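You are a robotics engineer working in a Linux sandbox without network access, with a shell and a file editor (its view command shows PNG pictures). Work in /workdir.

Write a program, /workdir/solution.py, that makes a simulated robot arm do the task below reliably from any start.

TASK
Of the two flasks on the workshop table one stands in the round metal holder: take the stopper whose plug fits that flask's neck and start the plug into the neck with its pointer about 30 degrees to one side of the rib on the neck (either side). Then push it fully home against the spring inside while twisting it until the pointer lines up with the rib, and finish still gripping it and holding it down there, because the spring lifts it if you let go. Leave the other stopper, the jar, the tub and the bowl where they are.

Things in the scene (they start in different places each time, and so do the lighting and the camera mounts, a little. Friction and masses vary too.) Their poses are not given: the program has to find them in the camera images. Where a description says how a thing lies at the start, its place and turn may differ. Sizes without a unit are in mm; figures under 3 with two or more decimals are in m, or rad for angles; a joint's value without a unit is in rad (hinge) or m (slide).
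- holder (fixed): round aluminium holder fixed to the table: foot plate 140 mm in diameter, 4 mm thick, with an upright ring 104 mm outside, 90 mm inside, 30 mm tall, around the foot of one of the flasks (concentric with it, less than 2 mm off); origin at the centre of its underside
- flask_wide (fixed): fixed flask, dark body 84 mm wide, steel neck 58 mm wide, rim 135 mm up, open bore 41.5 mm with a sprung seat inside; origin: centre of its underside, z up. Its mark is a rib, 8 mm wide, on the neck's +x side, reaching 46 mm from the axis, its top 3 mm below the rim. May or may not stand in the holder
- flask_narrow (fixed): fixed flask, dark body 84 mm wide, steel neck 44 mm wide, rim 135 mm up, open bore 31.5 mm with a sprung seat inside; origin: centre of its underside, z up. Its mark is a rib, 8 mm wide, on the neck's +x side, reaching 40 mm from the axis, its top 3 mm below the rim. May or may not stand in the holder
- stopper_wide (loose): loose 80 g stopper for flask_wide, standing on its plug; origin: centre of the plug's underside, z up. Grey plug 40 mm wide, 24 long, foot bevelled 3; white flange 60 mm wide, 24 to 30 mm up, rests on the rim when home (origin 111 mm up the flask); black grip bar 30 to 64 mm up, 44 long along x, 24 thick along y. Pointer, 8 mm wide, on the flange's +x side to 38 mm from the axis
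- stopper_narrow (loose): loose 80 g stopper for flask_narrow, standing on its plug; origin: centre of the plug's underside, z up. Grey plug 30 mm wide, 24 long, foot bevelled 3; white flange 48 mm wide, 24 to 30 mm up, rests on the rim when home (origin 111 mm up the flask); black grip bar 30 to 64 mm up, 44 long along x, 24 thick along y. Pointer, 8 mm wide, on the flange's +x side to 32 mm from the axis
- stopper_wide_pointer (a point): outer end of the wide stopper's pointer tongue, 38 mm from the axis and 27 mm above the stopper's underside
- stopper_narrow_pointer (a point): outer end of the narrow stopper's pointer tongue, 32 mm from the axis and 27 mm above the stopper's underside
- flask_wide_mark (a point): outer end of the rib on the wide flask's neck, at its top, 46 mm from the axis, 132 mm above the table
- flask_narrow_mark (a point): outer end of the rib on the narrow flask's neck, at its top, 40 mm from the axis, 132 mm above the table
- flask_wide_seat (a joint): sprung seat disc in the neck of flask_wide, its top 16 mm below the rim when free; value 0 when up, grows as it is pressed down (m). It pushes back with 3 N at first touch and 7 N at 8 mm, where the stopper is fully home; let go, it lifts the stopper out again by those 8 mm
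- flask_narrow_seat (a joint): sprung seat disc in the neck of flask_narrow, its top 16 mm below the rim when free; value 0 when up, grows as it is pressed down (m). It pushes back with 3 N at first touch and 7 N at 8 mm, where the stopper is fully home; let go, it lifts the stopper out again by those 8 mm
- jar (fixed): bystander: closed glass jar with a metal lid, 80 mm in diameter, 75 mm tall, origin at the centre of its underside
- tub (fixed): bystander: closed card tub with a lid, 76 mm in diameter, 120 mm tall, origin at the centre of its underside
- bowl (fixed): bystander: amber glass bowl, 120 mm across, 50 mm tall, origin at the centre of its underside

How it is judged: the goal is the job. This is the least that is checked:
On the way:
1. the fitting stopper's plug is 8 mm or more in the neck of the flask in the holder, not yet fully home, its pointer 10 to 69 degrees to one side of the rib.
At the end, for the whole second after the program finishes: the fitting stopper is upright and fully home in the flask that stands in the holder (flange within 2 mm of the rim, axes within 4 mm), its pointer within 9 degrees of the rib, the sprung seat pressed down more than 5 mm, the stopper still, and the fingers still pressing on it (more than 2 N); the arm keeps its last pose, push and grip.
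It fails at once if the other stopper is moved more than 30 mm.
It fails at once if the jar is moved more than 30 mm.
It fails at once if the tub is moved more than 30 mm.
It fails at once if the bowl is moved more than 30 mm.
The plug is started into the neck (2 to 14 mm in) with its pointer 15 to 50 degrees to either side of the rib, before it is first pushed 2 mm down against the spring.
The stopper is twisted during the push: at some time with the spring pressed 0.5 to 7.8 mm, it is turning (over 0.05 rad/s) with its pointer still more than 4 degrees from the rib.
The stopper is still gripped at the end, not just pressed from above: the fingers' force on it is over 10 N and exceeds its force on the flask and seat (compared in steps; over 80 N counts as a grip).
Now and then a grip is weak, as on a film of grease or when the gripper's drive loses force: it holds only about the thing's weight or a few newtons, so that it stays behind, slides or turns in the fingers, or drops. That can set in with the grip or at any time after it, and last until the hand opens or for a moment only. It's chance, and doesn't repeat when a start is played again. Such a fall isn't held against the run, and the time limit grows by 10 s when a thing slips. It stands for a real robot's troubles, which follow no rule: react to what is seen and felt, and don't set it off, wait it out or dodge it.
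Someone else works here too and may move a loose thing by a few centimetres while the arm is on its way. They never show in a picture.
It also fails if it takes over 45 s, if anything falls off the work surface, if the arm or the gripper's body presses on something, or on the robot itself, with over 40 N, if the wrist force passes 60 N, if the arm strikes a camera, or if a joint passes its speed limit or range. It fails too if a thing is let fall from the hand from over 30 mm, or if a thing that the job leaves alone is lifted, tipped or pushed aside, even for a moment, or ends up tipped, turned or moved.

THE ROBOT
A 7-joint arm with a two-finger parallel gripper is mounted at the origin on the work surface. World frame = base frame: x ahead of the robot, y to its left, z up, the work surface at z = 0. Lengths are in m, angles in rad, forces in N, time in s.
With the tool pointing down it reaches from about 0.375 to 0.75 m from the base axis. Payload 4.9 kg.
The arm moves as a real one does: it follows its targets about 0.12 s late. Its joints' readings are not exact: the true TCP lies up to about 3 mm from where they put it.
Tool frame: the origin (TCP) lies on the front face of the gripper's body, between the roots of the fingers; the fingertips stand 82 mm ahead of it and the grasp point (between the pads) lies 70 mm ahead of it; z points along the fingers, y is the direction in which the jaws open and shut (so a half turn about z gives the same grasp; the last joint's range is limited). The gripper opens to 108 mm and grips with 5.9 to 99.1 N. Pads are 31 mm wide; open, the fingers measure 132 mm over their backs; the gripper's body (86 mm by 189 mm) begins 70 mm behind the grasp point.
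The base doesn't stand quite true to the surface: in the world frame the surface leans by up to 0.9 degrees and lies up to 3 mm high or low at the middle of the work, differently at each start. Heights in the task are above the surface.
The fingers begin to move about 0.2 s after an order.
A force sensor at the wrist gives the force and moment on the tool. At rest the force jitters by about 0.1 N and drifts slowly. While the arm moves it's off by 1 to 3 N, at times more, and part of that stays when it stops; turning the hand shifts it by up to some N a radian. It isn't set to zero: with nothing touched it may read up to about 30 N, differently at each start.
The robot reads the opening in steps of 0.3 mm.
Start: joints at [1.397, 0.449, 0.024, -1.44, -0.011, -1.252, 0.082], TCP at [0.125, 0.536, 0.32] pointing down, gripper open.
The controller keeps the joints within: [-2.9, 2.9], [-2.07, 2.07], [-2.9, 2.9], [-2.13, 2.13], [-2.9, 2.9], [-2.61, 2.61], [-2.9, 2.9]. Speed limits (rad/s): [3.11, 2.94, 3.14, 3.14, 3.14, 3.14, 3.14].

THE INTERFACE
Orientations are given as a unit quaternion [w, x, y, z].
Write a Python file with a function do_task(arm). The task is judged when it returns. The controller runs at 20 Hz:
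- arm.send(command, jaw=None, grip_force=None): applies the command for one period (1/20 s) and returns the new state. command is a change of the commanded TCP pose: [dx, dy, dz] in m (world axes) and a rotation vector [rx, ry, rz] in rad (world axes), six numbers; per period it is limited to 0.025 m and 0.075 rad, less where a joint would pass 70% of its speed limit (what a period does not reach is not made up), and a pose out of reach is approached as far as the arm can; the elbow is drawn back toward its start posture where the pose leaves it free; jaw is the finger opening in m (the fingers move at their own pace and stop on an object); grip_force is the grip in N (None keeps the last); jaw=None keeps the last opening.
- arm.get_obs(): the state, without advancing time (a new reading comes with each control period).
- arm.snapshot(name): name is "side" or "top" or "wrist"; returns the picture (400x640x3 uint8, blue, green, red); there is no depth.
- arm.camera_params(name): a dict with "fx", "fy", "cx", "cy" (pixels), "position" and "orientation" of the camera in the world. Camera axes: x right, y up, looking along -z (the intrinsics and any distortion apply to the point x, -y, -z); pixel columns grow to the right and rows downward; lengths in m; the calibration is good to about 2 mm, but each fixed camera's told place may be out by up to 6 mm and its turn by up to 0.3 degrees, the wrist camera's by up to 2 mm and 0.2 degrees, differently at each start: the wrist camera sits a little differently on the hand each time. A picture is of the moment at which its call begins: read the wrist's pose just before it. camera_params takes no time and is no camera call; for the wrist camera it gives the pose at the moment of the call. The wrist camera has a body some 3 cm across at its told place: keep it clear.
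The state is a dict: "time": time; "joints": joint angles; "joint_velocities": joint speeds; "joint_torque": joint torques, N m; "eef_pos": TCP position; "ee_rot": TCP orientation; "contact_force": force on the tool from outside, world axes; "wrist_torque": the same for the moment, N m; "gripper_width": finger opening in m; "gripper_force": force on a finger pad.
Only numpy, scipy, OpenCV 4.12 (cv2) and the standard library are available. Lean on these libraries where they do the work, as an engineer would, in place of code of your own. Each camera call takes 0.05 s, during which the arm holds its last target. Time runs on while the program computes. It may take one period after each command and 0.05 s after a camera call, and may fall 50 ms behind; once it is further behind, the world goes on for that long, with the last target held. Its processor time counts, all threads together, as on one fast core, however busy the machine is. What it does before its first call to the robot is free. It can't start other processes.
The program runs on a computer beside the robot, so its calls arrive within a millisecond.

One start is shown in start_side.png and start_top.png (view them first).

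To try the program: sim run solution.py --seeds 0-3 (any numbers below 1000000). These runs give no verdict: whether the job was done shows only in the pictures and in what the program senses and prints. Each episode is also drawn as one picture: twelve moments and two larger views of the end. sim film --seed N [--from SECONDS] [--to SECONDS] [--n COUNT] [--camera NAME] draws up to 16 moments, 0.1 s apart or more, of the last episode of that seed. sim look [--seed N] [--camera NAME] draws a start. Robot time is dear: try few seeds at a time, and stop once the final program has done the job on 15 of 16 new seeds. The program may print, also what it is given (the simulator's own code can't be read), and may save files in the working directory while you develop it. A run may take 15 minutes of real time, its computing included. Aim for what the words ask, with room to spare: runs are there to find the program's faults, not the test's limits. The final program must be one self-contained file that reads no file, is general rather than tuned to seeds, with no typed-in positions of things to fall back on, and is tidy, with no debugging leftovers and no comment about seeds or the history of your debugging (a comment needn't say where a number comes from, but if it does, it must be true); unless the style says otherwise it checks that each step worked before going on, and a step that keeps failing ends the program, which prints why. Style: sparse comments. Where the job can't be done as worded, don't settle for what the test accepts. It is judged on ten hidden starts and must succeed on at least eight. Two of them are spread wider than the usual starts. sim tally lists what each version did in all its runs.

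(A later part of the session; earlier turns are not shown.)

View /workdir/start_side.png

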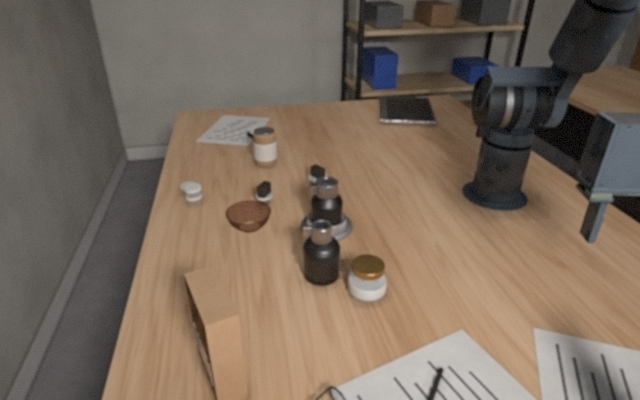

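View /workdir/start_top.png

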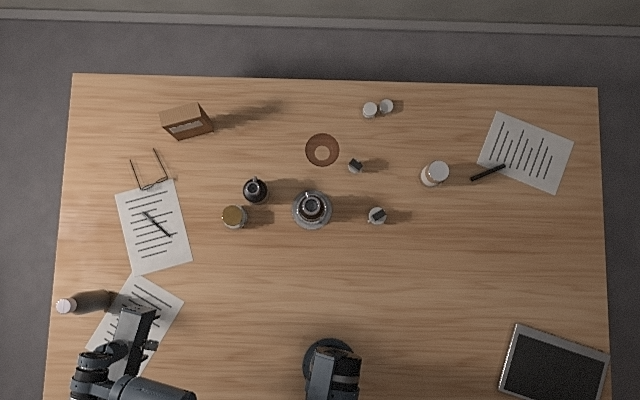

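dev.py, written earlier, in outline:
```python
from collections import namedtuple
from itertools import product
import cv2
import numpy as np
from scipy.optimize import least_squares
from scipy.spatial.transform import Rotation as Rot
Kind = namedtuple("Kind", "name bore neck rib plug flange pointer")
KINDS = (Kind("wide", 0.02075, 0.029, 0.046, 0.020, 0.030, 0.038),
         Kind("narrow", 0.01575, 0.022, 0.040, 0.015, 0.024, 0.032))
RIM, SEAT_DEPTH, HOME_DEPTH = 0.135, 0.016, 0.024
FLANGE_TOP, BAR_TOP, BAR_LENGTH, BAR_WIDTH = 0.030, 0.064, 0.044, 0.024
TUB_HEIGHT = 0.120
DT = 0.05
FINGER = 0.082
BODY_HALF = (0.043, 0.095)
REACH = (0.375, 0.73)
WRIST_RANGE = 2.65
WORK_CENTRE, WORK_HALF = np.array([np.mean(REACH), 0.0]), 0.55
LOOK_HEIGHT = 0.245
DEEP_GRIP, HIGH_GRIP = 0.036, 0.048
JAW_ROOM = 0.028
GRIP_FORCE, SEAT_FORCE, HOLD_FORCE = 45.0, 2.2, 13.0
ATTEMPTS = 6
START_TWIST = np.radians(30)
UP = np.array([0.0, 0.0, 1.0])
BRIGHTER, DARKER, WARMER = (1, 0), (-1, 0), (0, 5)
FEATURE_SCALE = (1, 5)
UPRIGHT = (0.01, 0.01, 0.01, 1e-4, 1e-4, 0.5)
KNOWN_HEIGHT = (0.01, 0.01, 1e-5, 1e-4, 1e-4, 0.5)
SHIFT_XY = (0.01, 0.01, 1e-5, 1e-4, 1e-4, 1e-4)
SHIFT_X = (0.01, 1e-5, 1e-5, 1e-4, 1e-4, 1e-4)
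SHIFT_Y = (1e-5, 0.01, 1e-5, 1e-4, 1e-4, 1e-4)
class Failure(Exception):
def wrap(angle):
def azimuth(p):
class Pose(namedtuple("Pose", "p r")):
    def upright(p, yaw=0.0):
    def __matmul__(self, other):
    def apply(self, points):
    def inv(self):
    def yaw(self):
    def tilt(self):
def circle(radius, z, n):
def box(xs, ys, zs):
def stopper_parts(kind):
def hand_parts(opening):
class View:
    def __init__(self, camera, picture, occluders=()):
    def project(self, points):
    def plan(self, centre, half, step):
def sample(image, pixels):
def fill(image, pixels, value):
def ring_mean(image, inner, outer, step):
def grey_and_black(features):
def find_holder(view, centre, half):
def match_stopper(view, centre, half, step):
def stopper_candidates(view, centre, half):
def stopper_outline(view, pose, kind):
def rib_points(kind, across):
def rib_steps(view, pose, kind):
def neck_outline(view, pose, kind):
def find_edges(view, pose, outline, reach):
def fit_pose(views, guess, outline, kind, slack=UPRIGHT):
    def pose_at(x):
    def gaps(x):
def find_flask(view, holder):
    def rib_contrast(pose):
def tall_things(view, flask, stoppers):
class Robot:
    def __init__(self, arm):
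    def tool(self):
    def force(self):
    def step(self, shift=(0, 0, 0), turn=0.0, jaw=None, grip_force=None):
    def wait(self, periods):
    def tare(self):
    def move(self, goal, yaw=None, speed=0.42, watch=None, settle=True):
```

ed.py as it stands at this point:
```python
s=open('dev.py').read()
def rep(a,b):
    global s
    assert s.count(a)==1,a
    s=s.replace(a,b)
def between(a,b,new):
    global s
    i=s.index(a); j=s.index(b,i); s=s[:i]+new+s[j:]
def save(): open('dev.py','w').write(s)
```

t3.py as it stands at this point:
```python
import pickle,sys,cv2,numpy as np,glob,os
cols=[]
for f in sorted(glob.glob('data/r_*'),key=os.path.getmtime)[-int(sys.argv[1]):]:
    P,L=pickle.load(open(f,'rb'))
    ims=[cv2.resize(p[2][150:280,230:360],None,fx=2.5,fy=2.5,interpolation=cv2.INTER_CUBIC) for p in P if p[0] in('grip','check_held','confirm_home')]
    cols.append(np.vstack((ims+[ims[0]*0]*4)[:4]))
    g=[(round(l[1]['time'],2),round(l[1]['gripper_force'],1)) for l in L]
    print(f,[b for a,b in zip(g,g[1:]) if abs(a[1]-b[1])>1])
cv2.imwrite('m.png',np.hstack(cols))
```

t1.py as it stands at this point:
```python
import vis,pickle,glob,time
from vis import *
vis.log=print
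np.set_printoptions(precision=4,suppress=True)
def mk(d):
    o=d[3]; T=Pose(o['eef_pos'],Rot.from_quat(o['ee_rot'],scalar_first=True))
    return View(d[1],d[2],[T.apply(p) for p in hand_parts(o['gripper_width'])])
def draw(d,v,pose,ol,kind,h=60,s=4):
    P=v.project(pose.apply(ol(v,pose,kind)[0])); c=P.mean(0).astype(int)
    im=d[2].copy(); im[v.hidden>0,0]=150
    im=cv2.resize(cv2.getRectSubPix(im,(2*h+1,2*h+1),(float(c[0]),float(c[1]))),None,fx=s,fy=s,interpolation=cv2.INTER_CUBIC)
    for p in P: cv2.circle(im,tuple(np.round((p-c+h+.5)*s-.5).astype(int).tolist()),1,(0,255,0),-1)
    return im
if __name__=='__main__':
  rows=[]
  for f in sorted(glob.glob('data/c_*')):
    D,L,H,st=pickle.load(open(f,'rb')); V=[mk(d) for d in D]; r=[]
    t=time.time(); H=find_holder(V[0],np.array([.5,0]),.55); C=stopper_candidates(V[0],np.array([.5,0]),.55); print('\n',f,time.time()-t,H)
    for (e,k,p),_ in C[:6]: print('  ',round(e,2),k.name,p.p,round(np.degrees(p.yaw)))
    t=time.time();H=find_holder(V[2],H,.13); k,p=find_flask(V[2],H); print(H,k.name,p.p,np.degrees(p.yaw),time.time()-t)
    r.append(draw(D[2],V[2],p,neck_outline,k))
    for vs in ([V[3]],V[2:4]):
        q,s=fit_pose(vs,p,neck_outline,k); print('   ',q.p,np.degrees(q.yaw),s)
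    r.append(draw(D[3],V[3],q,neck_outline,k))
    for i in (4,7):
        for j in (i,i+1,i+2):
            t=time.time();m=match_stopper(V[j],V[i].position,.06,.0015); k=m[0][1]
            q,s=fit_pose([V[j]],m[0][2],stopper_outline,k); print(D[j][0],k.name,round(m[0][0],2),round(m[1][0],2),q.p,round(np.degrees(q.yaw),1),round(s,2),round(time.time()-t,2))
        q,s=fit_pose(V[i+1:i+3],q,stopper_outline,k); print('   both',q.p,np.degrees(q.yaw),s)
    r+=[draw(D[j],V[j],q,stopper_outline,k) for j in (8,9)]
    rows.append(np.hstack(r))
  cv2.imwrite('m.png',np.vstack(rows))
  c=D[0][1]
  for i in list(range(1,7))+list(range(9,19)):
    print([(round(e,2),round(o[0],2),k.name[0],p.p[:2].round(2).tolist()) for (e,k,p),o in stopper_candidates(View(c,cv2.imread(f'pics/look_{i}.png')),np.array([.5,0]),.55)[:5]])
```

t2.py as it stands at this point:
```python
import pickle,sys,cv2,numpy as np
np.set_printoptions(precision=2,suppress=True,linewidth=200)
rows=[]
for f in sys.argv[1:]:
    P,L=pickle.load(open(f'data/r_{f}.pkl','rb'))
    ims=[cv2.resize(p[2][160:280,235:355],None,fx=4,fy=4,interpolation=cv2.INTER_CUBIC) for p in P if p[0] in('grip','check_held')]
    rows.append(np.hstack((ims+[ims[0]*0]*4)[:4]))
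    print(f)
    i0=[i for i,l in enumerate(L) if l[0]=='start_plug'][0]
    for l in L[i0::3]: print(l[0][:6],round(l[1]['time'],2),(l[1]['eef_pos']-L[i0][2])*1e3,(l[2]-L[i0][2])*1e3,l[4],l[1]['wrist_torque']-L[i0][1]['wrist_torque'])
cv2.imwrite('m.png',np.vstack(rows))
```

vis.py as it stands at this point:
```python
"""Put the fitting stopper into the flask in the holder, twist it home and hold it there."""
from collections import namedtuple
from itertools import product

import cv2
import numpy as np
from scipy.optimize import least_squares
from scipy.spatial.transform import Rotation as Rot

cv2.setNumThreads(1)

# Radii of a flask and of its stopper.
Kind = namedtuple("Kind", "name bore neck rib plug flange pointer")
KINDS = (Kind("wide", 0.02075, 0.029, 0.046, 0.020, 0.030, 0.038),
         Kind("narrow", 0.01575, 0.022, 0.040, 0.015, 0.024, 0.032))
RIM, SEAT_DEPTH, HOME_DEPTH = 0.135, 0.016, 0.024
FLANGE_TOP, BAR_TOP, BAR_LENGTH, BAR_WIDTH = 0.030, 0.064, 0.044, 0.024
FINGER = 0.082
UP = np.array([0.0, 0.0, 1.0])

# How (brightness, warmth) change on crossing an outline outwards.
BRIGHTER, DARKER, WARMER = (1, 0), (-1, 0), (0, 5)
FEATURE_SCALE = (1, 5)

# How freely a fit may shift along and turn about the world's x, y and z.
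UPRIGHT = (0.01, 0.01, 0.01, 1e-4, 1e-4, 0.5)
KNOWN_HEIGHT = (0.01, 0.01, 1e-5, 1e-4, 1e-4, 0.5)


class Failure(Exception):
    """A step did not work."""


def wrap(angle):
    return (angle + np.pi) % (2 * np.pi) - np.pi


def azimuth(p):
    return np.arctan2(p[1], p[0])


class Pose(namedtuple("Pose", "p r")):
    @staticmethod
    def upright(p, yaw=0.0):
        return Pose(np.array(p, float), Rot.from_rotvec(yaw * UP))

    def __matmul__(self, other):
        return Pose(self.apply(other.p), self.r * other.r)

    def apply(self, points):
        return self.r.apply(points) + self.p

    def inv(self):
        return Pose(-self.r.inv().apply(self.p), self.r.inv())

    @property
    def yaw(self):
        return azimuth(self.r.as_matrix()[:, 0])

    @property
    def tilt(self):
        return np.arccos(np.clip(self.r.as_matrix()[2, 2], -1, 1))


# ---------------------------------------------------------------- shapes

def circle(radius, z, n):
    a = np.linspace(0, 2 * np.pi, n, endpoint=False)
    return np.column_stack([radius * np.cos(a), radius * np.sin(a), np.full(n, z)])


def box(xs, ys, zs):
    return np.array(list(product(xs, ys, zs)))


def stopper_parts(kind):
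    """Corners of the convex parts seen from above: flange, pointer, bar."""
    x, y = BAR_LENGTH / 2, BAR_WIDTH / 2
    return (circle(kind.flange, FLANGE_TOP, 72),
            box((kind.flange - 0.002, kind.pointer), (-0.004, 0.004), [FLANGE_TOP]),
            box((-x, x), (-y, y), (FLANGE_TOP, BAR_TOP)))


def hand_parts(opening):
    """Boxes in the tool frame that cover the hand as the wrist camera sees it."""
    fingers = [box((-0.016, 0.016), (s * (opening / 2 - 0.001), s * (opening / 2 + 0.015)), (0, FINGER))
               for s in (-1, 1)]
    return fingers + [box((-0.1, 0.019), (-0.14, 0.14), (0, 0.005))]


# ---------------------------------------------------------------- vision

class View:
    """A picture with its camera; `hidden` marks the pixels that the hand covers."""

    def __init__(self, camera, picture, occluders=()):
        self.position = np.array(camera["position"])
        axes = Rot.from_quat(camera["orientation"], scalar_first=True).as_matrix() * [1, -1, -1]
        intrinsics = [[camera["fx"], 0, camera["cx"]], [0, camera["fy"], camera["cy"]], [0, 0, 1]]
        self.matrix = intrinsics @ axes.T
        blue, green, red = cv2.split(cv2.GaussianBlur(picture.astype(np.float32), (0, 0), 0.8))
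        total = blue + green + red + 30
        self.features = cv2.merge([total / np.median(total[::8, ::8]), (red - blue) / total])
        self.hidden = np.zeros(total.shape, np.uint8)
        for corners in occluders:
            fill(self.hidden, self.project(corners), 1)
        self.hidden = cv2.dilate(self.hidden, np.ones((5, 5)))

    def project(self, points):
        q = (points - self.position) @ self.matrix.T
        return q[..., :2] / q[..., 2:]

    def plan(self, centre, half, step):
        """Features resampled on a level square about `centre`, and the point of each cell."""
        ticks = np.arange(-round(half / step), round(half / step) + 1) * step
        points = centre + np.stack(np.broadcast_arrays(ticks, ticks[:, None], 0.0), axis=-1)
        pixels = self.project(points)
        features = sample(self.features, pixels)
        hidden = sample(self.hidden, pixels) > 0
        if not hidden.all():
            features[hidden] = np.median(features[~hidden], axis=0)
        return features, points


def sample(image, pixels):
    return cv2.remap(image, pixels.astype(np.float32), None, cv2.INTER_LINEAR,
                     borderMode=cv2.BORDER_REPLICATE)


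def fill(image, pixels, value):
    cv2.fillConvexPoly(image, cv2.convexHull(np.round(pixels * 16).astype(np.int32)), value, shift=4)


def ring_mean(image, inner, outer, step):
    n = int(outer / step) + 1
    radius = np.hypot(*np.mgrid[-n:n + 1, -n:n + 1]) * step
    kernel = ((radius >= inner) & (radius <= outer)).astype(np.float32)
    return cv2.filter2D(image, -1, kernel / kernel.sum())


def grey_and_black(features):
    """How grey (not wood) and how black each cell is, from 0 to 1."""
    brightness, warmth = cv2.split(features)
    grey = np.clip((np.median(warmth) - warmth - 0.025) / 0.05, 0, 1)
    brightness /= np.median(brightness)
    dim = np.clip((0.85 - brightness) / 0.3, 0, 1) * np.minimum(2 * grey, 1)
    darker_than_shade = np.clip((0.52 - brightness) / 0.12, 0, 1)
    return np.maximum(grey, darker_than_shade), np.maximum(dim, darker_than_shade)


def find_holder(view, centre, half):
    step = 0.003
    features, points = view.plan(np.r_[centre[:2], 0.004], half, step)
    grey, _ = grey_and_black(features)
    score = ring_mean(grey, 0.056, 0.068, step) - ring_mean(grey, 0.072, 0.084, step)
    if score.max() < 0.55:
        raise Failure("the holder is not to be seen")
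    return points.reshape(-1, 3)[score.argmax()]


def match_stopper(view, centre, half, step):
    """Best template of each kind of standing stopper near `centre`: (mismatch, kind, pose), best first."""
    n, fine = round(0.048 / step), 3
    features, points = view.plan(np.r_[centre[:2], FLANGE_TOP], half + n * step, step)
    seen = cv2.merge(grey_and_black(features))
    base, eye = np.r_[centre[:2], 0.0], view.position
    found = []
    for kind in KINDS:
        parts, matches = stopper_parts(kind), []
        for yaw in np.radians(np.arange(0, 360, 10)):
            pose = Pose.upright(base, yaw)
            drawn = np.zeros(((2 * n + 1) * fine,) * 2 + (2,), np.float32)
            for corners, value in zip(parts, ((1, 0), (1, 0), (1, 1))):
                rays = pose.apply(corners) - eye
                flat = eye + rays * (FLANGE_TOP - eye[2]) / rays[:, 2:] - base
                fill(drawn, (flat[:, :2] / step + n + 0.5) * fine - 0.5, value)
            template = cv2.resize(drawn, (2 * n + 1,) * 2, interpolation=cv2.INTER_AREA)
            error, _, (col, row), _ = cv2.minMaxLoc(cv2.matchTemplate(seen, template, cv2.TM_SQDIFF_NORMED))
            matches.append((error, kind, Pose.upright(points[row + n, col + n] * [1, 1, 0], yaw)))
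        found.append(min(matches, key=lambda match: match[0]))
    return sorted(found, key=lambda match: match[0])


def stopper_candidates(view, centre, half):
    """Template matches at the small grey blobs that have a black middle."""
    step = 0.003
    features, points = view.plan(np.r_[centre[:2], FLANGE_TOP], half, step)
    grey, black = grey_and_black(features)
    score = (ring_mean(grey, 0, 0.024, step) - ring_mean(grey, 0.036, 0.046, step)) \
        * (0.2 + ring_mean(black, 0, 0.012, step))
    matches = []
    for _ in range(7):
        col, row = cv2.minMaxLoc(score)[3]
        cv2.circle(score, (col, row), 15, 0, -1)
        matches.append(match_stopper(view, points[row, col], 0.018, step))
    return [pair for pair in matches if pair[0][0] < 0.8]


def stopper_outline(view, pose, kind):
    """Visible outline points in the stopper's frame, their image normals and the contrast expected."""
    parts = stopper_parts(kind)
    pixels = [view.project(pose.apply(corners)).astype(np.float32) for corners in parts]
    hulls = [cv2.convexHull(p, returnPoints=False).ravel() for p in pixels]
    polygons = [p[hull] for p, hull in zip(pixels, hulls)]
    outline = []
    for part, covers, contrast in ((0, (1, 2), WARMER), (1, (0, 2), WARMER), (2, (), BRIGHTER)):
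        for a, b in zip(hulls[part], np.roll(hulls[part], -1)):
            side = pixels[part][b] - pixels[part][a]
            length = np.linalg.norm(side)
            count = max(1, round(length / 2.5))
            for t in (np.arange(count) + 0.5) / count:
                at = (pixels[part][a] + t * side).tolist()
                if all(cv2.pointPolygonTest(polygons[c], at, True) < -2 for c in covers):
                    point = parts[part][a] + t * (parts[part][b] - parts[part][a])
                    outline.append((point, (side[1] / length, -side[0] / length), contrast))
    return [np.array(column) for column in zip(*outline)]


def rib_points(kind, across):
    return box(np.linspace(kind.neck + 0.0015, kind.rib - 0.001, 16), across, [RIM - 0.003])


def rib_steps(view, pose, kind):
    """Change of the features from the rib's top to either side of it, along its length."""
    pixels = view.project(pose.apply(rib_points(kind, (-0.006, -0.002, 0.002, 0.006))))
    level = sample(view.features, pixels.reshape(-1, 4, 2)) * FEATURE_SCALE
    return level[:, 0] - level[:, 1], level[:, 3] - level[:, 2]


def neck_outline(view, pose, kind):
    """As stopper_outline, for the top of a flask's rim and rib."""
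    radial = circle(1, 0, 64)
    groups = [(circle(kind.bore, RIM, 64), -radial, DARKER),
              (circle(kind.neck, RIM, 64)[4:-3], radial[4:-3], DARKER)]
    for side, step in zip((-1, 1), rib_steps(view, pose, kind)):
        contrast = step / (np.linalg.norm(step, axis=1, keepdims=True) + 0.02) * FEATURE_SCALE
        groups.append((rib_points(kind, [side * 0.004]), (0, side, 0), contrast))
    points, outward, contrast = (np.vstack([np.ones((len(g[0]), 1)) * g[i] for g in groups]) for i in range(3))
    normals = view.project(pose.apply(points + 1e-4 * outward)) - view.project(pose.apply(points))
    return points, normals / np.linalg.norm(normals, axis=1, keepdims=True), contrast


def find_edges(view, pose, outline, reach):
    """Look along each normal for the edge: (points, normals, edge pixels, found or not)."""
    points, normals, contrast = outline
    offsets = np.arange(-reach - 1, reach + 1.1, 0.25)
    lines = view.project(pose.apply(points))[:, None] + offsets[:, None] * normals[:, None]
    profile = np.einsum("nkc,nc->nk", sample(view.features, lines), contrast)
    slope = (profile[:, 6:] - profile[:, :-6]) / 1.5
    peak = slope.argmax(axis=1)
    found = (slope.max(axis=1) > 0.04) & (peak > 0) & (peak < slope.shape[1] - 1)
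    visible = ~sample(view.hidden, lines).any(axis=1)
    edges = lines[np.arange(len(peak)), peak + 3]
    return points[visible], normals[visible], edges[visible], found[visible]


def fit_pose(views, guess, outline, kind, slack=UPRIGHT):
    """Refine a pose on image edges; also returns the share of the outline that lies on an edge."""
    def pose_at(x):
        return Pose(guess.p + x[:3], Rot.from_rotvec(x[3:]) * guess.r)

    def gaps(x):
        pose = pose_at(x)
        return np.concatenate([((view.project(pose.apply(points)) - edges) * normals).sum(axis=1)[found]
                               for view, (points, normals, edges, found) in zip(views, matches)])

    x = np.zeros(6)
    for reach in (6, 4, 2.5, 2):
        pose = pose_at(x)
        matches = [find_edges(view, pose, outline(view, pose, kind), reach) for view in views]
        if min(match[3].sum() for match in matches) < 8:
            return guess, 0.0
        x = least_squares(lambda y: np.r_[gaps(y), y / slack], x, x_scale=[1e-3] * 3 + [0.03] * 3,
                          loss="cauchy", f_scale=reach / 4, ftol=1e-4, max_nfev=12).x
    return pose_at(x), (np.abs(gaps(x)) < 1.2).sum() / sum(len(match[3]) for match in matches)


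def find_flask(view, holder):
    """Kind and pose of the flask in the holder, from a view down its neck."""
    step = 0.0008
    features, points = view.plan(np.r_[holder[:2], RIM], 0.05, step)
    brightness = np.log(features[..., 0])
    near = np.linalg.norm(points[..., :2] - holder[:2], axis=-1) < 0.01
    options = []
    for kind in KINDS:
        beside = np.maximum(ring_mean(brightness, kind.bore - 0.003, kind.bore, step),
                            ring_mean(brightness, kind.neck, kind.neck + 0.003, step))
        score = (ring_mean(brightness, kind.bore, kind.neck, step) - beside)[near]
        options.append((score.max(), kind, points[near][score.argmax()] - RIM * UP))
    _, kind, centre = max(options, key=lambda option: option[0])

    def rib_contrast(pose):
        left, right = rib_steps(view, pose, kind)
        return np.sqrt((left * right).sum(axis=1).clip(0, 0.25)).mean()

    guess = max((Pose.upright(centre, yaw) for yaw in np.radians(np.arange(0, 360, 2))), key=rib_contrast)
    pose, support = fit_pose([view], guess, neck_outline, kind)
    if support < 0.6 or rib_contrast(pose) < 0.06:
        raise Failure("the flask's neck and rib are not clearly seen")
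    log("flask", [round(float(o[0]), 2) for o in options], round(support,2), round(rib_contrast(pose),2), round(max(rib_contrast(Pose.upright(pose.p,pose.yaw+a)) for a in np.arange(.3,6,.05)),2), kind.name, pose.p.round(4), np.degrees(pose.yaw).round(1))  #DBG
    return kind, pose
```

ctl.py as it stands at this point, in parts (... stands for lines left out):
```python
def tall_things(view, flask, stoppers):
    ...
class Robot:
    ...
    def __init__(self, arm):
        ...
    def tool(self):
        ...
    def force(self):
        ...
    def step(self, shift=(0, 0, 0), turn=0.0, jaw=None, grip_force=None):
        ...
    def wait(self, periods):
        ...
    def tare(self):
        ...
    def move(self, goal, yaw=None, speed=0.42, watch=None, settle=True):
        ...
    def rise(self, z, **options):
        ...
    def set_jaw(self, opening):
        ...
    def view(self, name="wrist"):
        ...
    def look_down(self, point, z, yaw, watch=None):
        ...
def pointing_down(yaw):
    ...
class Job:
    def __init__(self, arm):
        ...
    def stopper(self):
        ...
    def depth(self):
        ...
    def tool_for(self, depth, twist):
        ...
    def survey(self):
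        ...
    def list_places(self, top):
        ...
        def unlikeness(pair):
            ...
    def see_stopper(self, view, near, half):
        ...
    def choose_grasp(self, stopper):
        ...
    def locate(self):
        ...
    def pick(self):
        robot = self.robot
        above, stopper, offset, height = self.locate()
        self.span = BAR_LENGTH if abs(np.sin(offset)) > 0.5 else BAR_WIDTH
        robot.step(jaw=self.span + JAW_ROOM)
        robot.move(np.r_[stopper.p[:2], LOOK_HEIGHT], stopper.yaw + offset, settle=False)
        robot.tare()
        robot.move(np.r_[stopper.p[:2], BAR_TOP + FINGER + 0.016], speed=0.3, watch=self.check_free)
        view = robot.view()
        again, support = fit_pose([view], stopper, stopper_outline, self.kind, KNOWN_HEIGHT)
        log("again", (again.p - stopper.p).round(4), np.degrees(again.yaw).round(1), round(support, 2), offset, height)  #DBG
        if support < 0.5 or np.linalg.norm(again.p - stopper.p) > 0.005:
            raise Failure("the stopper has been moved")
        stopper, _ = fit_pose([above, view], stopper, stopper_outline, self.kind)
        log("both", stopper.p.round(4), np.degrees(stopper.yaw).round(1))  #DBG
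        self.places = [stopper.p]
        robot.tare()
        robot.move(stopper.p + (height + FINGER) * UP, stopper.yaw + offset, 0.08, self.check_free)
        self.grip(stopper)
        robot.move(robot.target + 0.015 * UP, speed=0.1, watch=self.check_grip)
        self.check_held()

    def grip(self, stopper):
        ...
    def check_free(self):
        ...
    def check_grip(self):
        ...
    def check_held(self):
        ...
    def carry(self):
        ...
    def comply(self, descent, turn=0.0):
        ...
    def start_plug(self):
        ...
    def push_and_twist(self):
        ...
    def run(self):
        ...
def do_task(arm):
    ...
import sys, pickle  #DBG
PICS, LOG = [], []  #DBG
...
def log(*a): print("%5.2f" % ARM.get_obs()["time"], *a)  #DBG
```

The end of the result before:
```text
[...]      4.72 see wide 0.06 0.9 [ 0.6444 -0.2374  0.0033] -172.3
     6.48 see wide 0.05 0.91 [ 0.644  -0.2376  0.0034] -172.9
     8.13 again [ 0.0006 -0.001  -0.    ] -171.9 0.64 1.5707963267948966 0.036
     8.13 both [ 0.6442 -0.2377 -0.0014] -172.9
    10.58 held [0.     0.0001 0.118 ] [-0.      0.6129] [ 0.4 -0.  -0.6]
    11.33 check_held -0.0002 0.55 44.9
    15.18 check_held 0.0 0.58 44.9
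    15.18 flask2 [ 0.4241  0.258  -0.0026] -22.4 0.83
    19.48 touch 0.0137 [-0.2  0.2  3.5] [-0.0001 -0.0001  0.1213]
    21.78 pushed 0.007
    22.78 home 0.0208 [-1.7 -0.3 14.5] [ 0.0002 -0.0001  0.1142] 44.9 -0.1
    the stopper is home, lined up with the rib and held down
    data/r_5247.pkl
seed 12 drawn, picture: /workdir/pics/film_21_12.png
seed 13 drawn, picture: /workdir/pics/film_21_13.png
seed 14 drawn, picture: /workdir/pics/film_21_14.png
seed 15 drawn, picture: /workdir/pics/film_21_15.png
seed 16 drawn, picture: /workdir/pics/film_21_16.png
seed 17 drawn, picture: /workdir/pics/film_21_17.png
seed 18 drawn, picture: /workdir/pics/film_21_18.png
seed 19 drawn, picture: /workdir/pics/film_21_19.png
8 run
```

```bash
cd /workdir; cat > t4.py <<'E'
import dev,pickle,glob,sys
from dev import *
dev.log=print
np.set_printoptions(precision=4,suppress=True)
exec(open('t1.py').read().split("if __name__")[0].split("suppress=True)")[1])
if __name__=='__main__':
  rows=[]
  for f in sys.argv[1:]:
    P,L=pickle.load(open(f'data/r_{f}.pkl','rb')); r=[]
    H=find_holder(View(*P[0][1:3]),WORK_CENTRE,WORK_HALF); v=mk(P[1]); k,p=find_flask(v,find_holder(v,H,.13))
    r.append(draw(P[1],v,p,neck_outline,k))
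    d=[x for x in P if x[0]=='look_down'][-1]; v=mk(d); q,_=fit_pose([v],p,neck_outline,k,KNOWN_HEIGHT); r.append(draw(d,v,q,neck_outline,k))
    i=[x[0] for x in P].index('pick'); a,b=mk(P[i-1]),mk(P[i]); s=match_stopper(a,a.position,.03,.0015)[0][2]; s,_=fit_pose([a],s,stopper_outline,k); s,_=fit_pose([a,b],s,stopper_outline,k)
    r+=[draw(P[i-1],a,s,stopper_outline,k),draw(P[i],b,s,stopper_outline,k)]
    rows.append(np.hstack(r))
  cv2.imwrite('m.png',np.vstack(rows))
E
python3 t4.py 79808 95946 86149 5247
```

View /workdir/m.png

```text
flask [0.47, 0.12] 0.76 0.1 0.06 wide [ 0.5993  0.2243 -0.0016] 44.0
flask [0.62, 0.15] 0.77 0.25 0.05 wide [ 0.442   0.1946 -0.0018] -42.1
flask [0.58, 0.16] 0.78 0.2 0.08 wide [ 0.4407  0.0846 -0.0011] -18.2
flask [0.39, 0.12] 0.8 0.27 0.07 wide [ 0.4238  0.2582 -0.0026] -22.8
```

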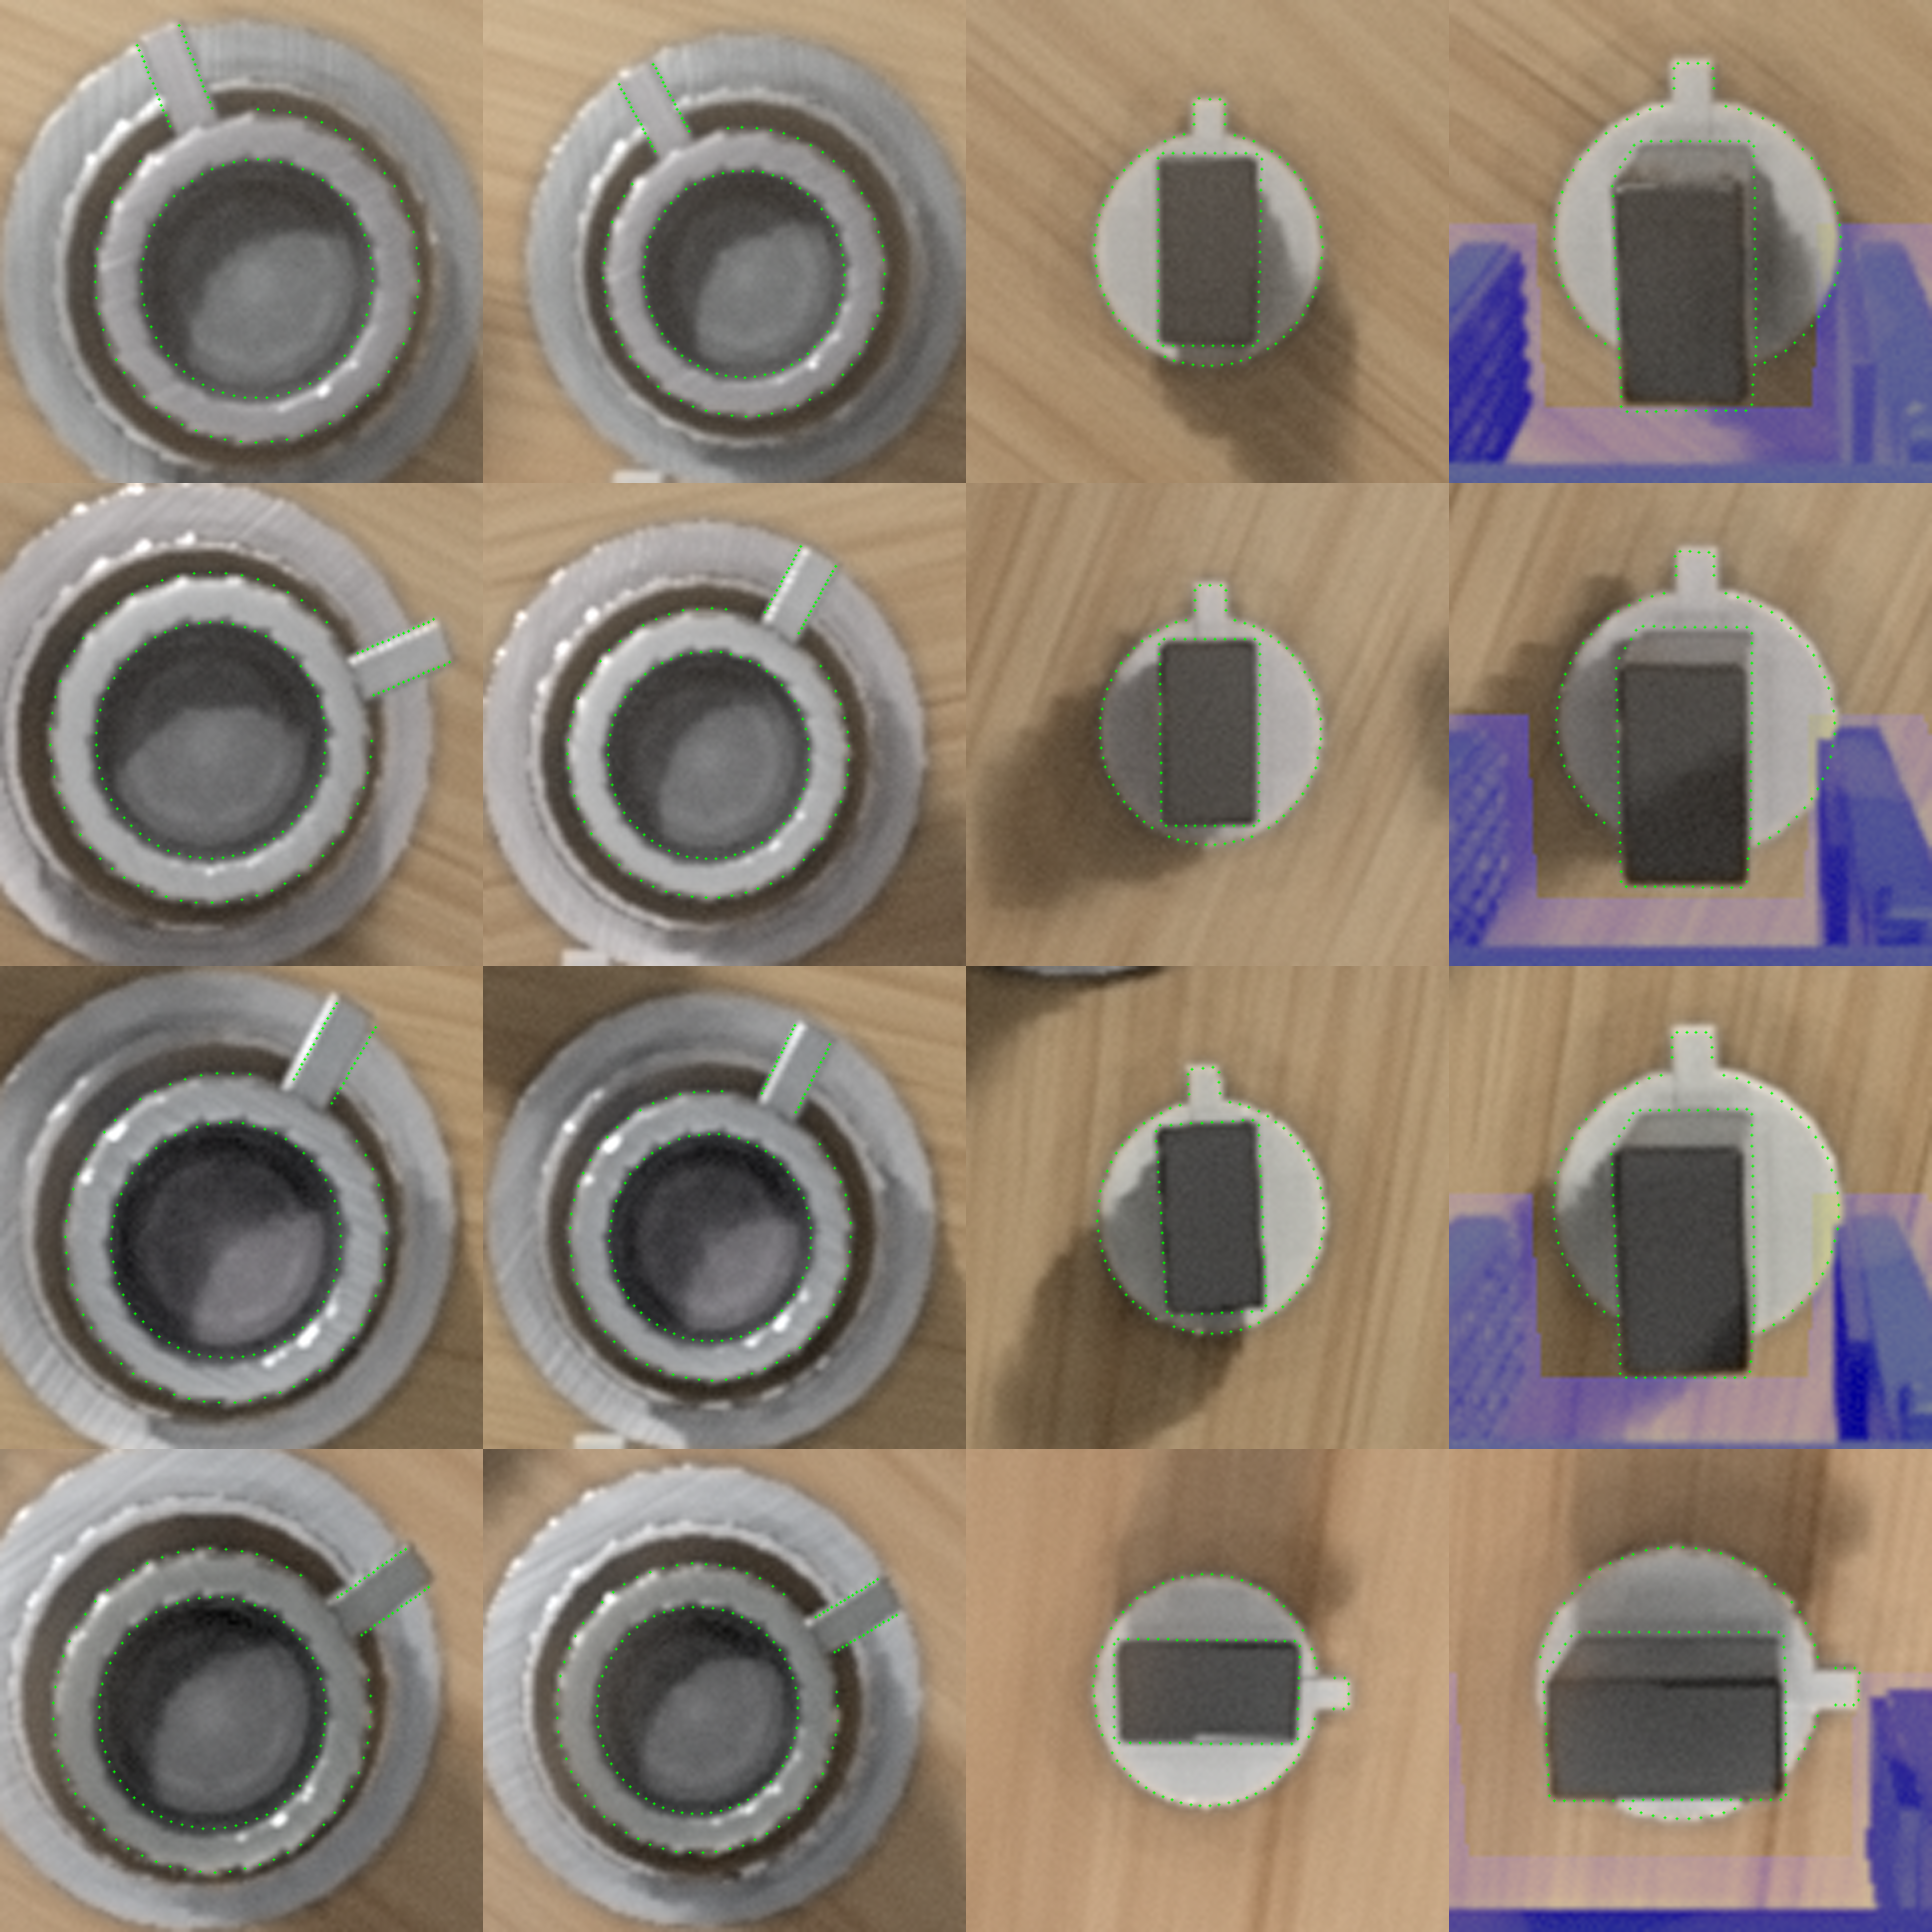

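```bash
cd /workdir; python3 - <<'E'
from ed import *
rep("""        return np.sqrt((left * right).sum(axis=1).clip(0, 0.25)).mean()
""","""        over_dark_body = -np.maximum(left, right)[:3, 0].mean()
        return (over_dark_body + np.sqrt((left * right).sum(axis=1).clip(0, 0.25)).mean()) / 2
""")
rep("rib_contrast(pose) < 0.06","rib_contrast(pose) < 0.08")
rep("def rib_points(",'''def image_outline(view, pose, groups):
    """An outline from groups of (points, outward directions, contrast)."""
    points, outward, contrast = (np.vstack([np.ones((len(g[0]), 1)) * g[i] for g in groups]) for i in range(3))
    normals = view.project(pose.apply(points + 1e-4 * outward)) - view.project(pose.apply(points))
    return points, normals / np.linalg.norm(normals, axis=1, keepdims=True), contrast


def tops_outline(view, pose, kind):
    """The bar's top and the part of the flange's edge whose side, which may mirror the table, is unseen."""
    eye, radial = pose.inv().apply(view.position), circle(1, 0, 96)[4:-3]
    edge = radial * kind.flange + FLANGE_TOP * UP
    bar = cv2.convexHull(view.project(pose.apply(stopper_parts(kind)[2])).astype(np.float32))
    keep = np.array([cv2.pointPolygonTest(bar, at.tolist(), True) < -2 for at in view.project(pose.apply(edge))])
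    keep &= radial @ eye - kind.flange < 0.04 * eye[2]
    groups = [(edge[keep], radial[keep], WARMER)]
    x, y = BAR_LENGTH / 2, BAR_WIDTH / 2
    for side in (-1, 1):
        groups += [(box([side * x], np.linspace(-0.8, 0.8, 12) * y, [BAR_TOP]), (side, 0, 0), BRIGHTER),
                   (box(np.linspace(-0.9, 0.9, 20) * x, [side * y], [BAR_TOP]), (0, side, 0), BRIGHTER)]
    return image_outline(view, pose, groups)


def rib_points(''')
rep("""contrast))
    points, outward, contrast = (np.vstack([np.ones((len(g[0]), 1)) * g[i] for g in groups]) for i in range(3))
    normals = view.project(pose.apply(points + 1e-4 * outward)) - view.project(pose.apply(points))
    return points, normals / np.linalg.norm(normals, axis=1, keepdims=True), contrast
""","""contrast))
    return image_outline(view, pose, groups)
""")
rep("As stopper_outline, for the top","The top")
rep("fit_pose([above, view], stopper, stopper_outline","fit_pose([above, view], stopper, tops_outline")
save()
E
cat > t5.py <<'E'
from t4 import *
dev.log=lambda *a: print(*a[2:5],end=' ')
for f in glob.glob('data/r_*'):
    P,L=pickle.load(open(f,'rb')); T=[x[0] for x in P]
    H=find_holder(View(*P[0][1:3]),WORK_CENTRE,WORK_HALF); v=mk(P[1]); k,p=find_flask(v,find_holder(v,H,.13))
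    d=[x for x in P if x[0]=='look_down'][-1]; q,_=fit_pose([mk(d)],p,neck_outline,k)
    i=T.index('pick'); a,b=mk(P[i-1]),mk(P[i]); s=match_stopper(a,a.position,.03,.0015)[0][2]; s,_=fit_pose([a],s,stopper_outline,k)
    s1,_=fit_pose([a,b],s,stopper_outline,k); s2,su=fit_pose([a,b],s,tops_outline,k); s3,su3=fit_pose([b],s,tops_outline,k,KNOWN_HEIGHT)
    zh=[l[1]['eef_pos'][2] for l in L if l[0]=='comply' and l[4][2]>12][0]; zg=P[T.index('grip')][3]['eef_pos'][2]
    print(f[7:12],k.name,np.round([(p.p[2]+RIM-(zh-zg+x.p[2])-.024)*1e3 for x in (s,s1,s2)],1),'dz2',round((q.p[2]-p.p[2])*1e3,1),'yaw',np.degrees([s.yaw,s2.yaw,p.yaw,q.yaw]).round(1),round(su,2),round(su3,2),(s3.p-s.p)[:2])
E
python3 t5.py
```

```text
0.94 0.51 0.08 74715 narrow [0.  0.5 0.9] dz2 -0.3 yaw [ 76.2  76.5 -22.6 -22.6] 0.99 0.94 [-0.0002 -0.0003]
0.9 0.28 0.05 80829 narrow [ 1.5 -0.5  0.1] dz2 0.0 yaw [ 3.5  3.7 32.6 32.1] 1.0 1.0 [-0.0004  0.0006]
0.78 0.24 0.03 86149 wide [-7.5 -2.1 -1.4] dz2 1.1 yaw [101.  101.7 -18.2 -15.4] 0.9 0.81 [0.0005 0.0016]
0.93 0.3 0.02 16036 wide [-3.  -2.5 -2.2] dz2 0.1 yaw [-109.8 -108.9    2.4    2.3] 0.98 0.98 [ 0.0001 -0.0003]
0.87 0.51 0.13 59599 narrow [4.5 2.6 2.7] dz2 1.2 yaw [ 59.8  59.8 -17.3 -17.4] 1.0 1.0 [-0.0005  0.0011]
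0.82 0.26 0.03 95946 wide [-11.1  -6.8  -7.6] dz2 0.2 yaw [113.3 113.4 -41.9 -41.4] 1.0 1.0 [0.0003 0.0013]
0.76 0.28 0.02 79808 wide [-5.3 -3.5 -3.1] dz2 -0.4 yaw [36.8 37.4 44.  43. ] 0.95 0.8 [0.0013 0.0007]
0.96 0.21 0.1 19767 narrow [ 1.5  0.4 -0. ] dz2 -0.6 yaw [164.6 164.7   3.5   3.6] 0.99 1.0 [0.001  0.0004]
0.84 0.29 0.01 68920 wide [-1.9 -1.6 -0.8] dz2 0.4 yaw [ 6.1  5.8 59.  58.8] 1.0 1.0 [0.0006 0.0003]
0.93 0.23 0.02 2383. wide [-3.6 -1.1 -0.5] dz2 0.4 yaw [105.9 105.2 -24.9 -25. ] 0.97 0.88 [0.0002 0.0012]
0.96 0.11 0.02 61576 wide [-4.6 -2.5 -2.5] dz2 0.2 yaw [-151.6 -151.4  -60.   -60.4] 0.98 0.91 [-0.0007  0.    ]
0.95 0.25 0.03 73729 wide [ 0.9 -0.  -0.1] dz2 0.2 yaw [-168.  -168.2  -65.1  -65.6] 0.93 0.9 [ 0.0007 -0.0004]
0.96 0.25 0.03 10803 narrow [ 1.5 -0.5 -0.7] dz2 -0.7 yaw [-114.2 -114.4   19.8   19.7] 0.95 1.0 [0.0009 0.0004]
0.8 0.26 0.02 5247. wide [-8.1 -3.3 -3.5] dz2 1.7 yaw [-172.9 -172.9  -22.8  -22.1] 0.94 0.83 [ 0.0006 -0.0015]
0.86 0.12 0.02 6330. wide [-3.8 -2.2 -1.8] dz2 -0.3 yaw [-69.  -69.3   3.3   3. ] 0.97 1.0 [ 0.0006 -0.001 ]
```

```bash
cd /workdir; python3 - <<'E'
from ed import *
rep("[:3, 0].mean()","[inner, 0].mean()")
rep("    def rib_contrast","    inner = rib_points(kind, [0])[:, 0] < 0.033\n\n    def rib_contrast")
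rep("key=lambda option: option[0])\n\n","key=lambda option: option[0])\n")
rep("rib_contrast(pose) < 0.08","rib_contrast(pose) < 0.07")
rep("fit_pose([view], stopper, stopper_outline, self.kind, KNOWN_HEIGHT)","fit_pose([view], stopper, tops_outline, self.kind, KNOWN_HEIGHT)")
save()
E
python3 t5.py | cut -c1-30; python3 t2.py 95946 10803 > /dev/null; python3 t3.py 15 | grep -E "95946|10803"; python3 t2.py 95946 10803 | cut -c1-90 | sed -n '1,42p'
```

View /workdir/m.png

```text
0.94 0.44 0.07 74715 narrow [0
0.9 0.32 0.05 80829 narrow [ 1
0.78 0.24 0.03 86149 wide [-7.
0.93 0.3 0.02 16036 wide [-3. 
0.87 0.4 0.07 59599 narrow [4.
0.82 0.26 0.03 95946 wide [-11
0.76 0.28 0.02 79808 wide [-5.
0.96 0.27 0.07 19767 narrow [ 
0.84 0.29 0.01 68920 wide [-1.
0.93 0.23 0.02 2383. wide [-3.
0.96 0.11 0.02 61576 wide [-4.
0.95 0.25 0.03 73729 wide [ 0.
0.96 0.25 0.01 10803 narrow [ 
0.8 0.26 0.02 5247. wide [-8.1
0.86 0.12 0.02 6330. wide [-3.
data/r_95946.pkl [(11.87, 44.9), (12.52, 33.7), (12.57, 7.3), (12.62, 5.3), (12.67, 45.0), (24.62, 0.0), (26.27, 44.9)]
data/r_10803.pkl [(10.86, 44.8), (13.11, 19.0), (13.16, 9.7), (22.71, 0.0), (24.21, 45.0)]
95946
Traceback (most recent call last):
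  File "/workdir/t2.py", line 9, in <module>
    i0=[i for i,l in enumerate(L) if l[0]=='start_plug'][0]
       ~~~~~~~~~~~~~~~~~~~~~~~~~~~~~~~~~~~~~~~~~~~~~~~~~^^^
IndexError: list index out of range
Traceback (most recent call last):
  File "/workdir/t2.py", line 9, in <module>
    i0=[i for i,l in enumerate(L) if l[0]=='start_plug'][0]
       ~~~~~~~~~~~~~~~~~~~~~~~~~~~~~~~~~~~~~~~~~~~~~~~~~^^^
IndexError: list index out of range
```

```text
read_image /workdir/m.png failed: ret.returncode=1, ret.stderr=b'convert: the picture is 4875x1300 pixels; each side may be at most 4096\n'
```

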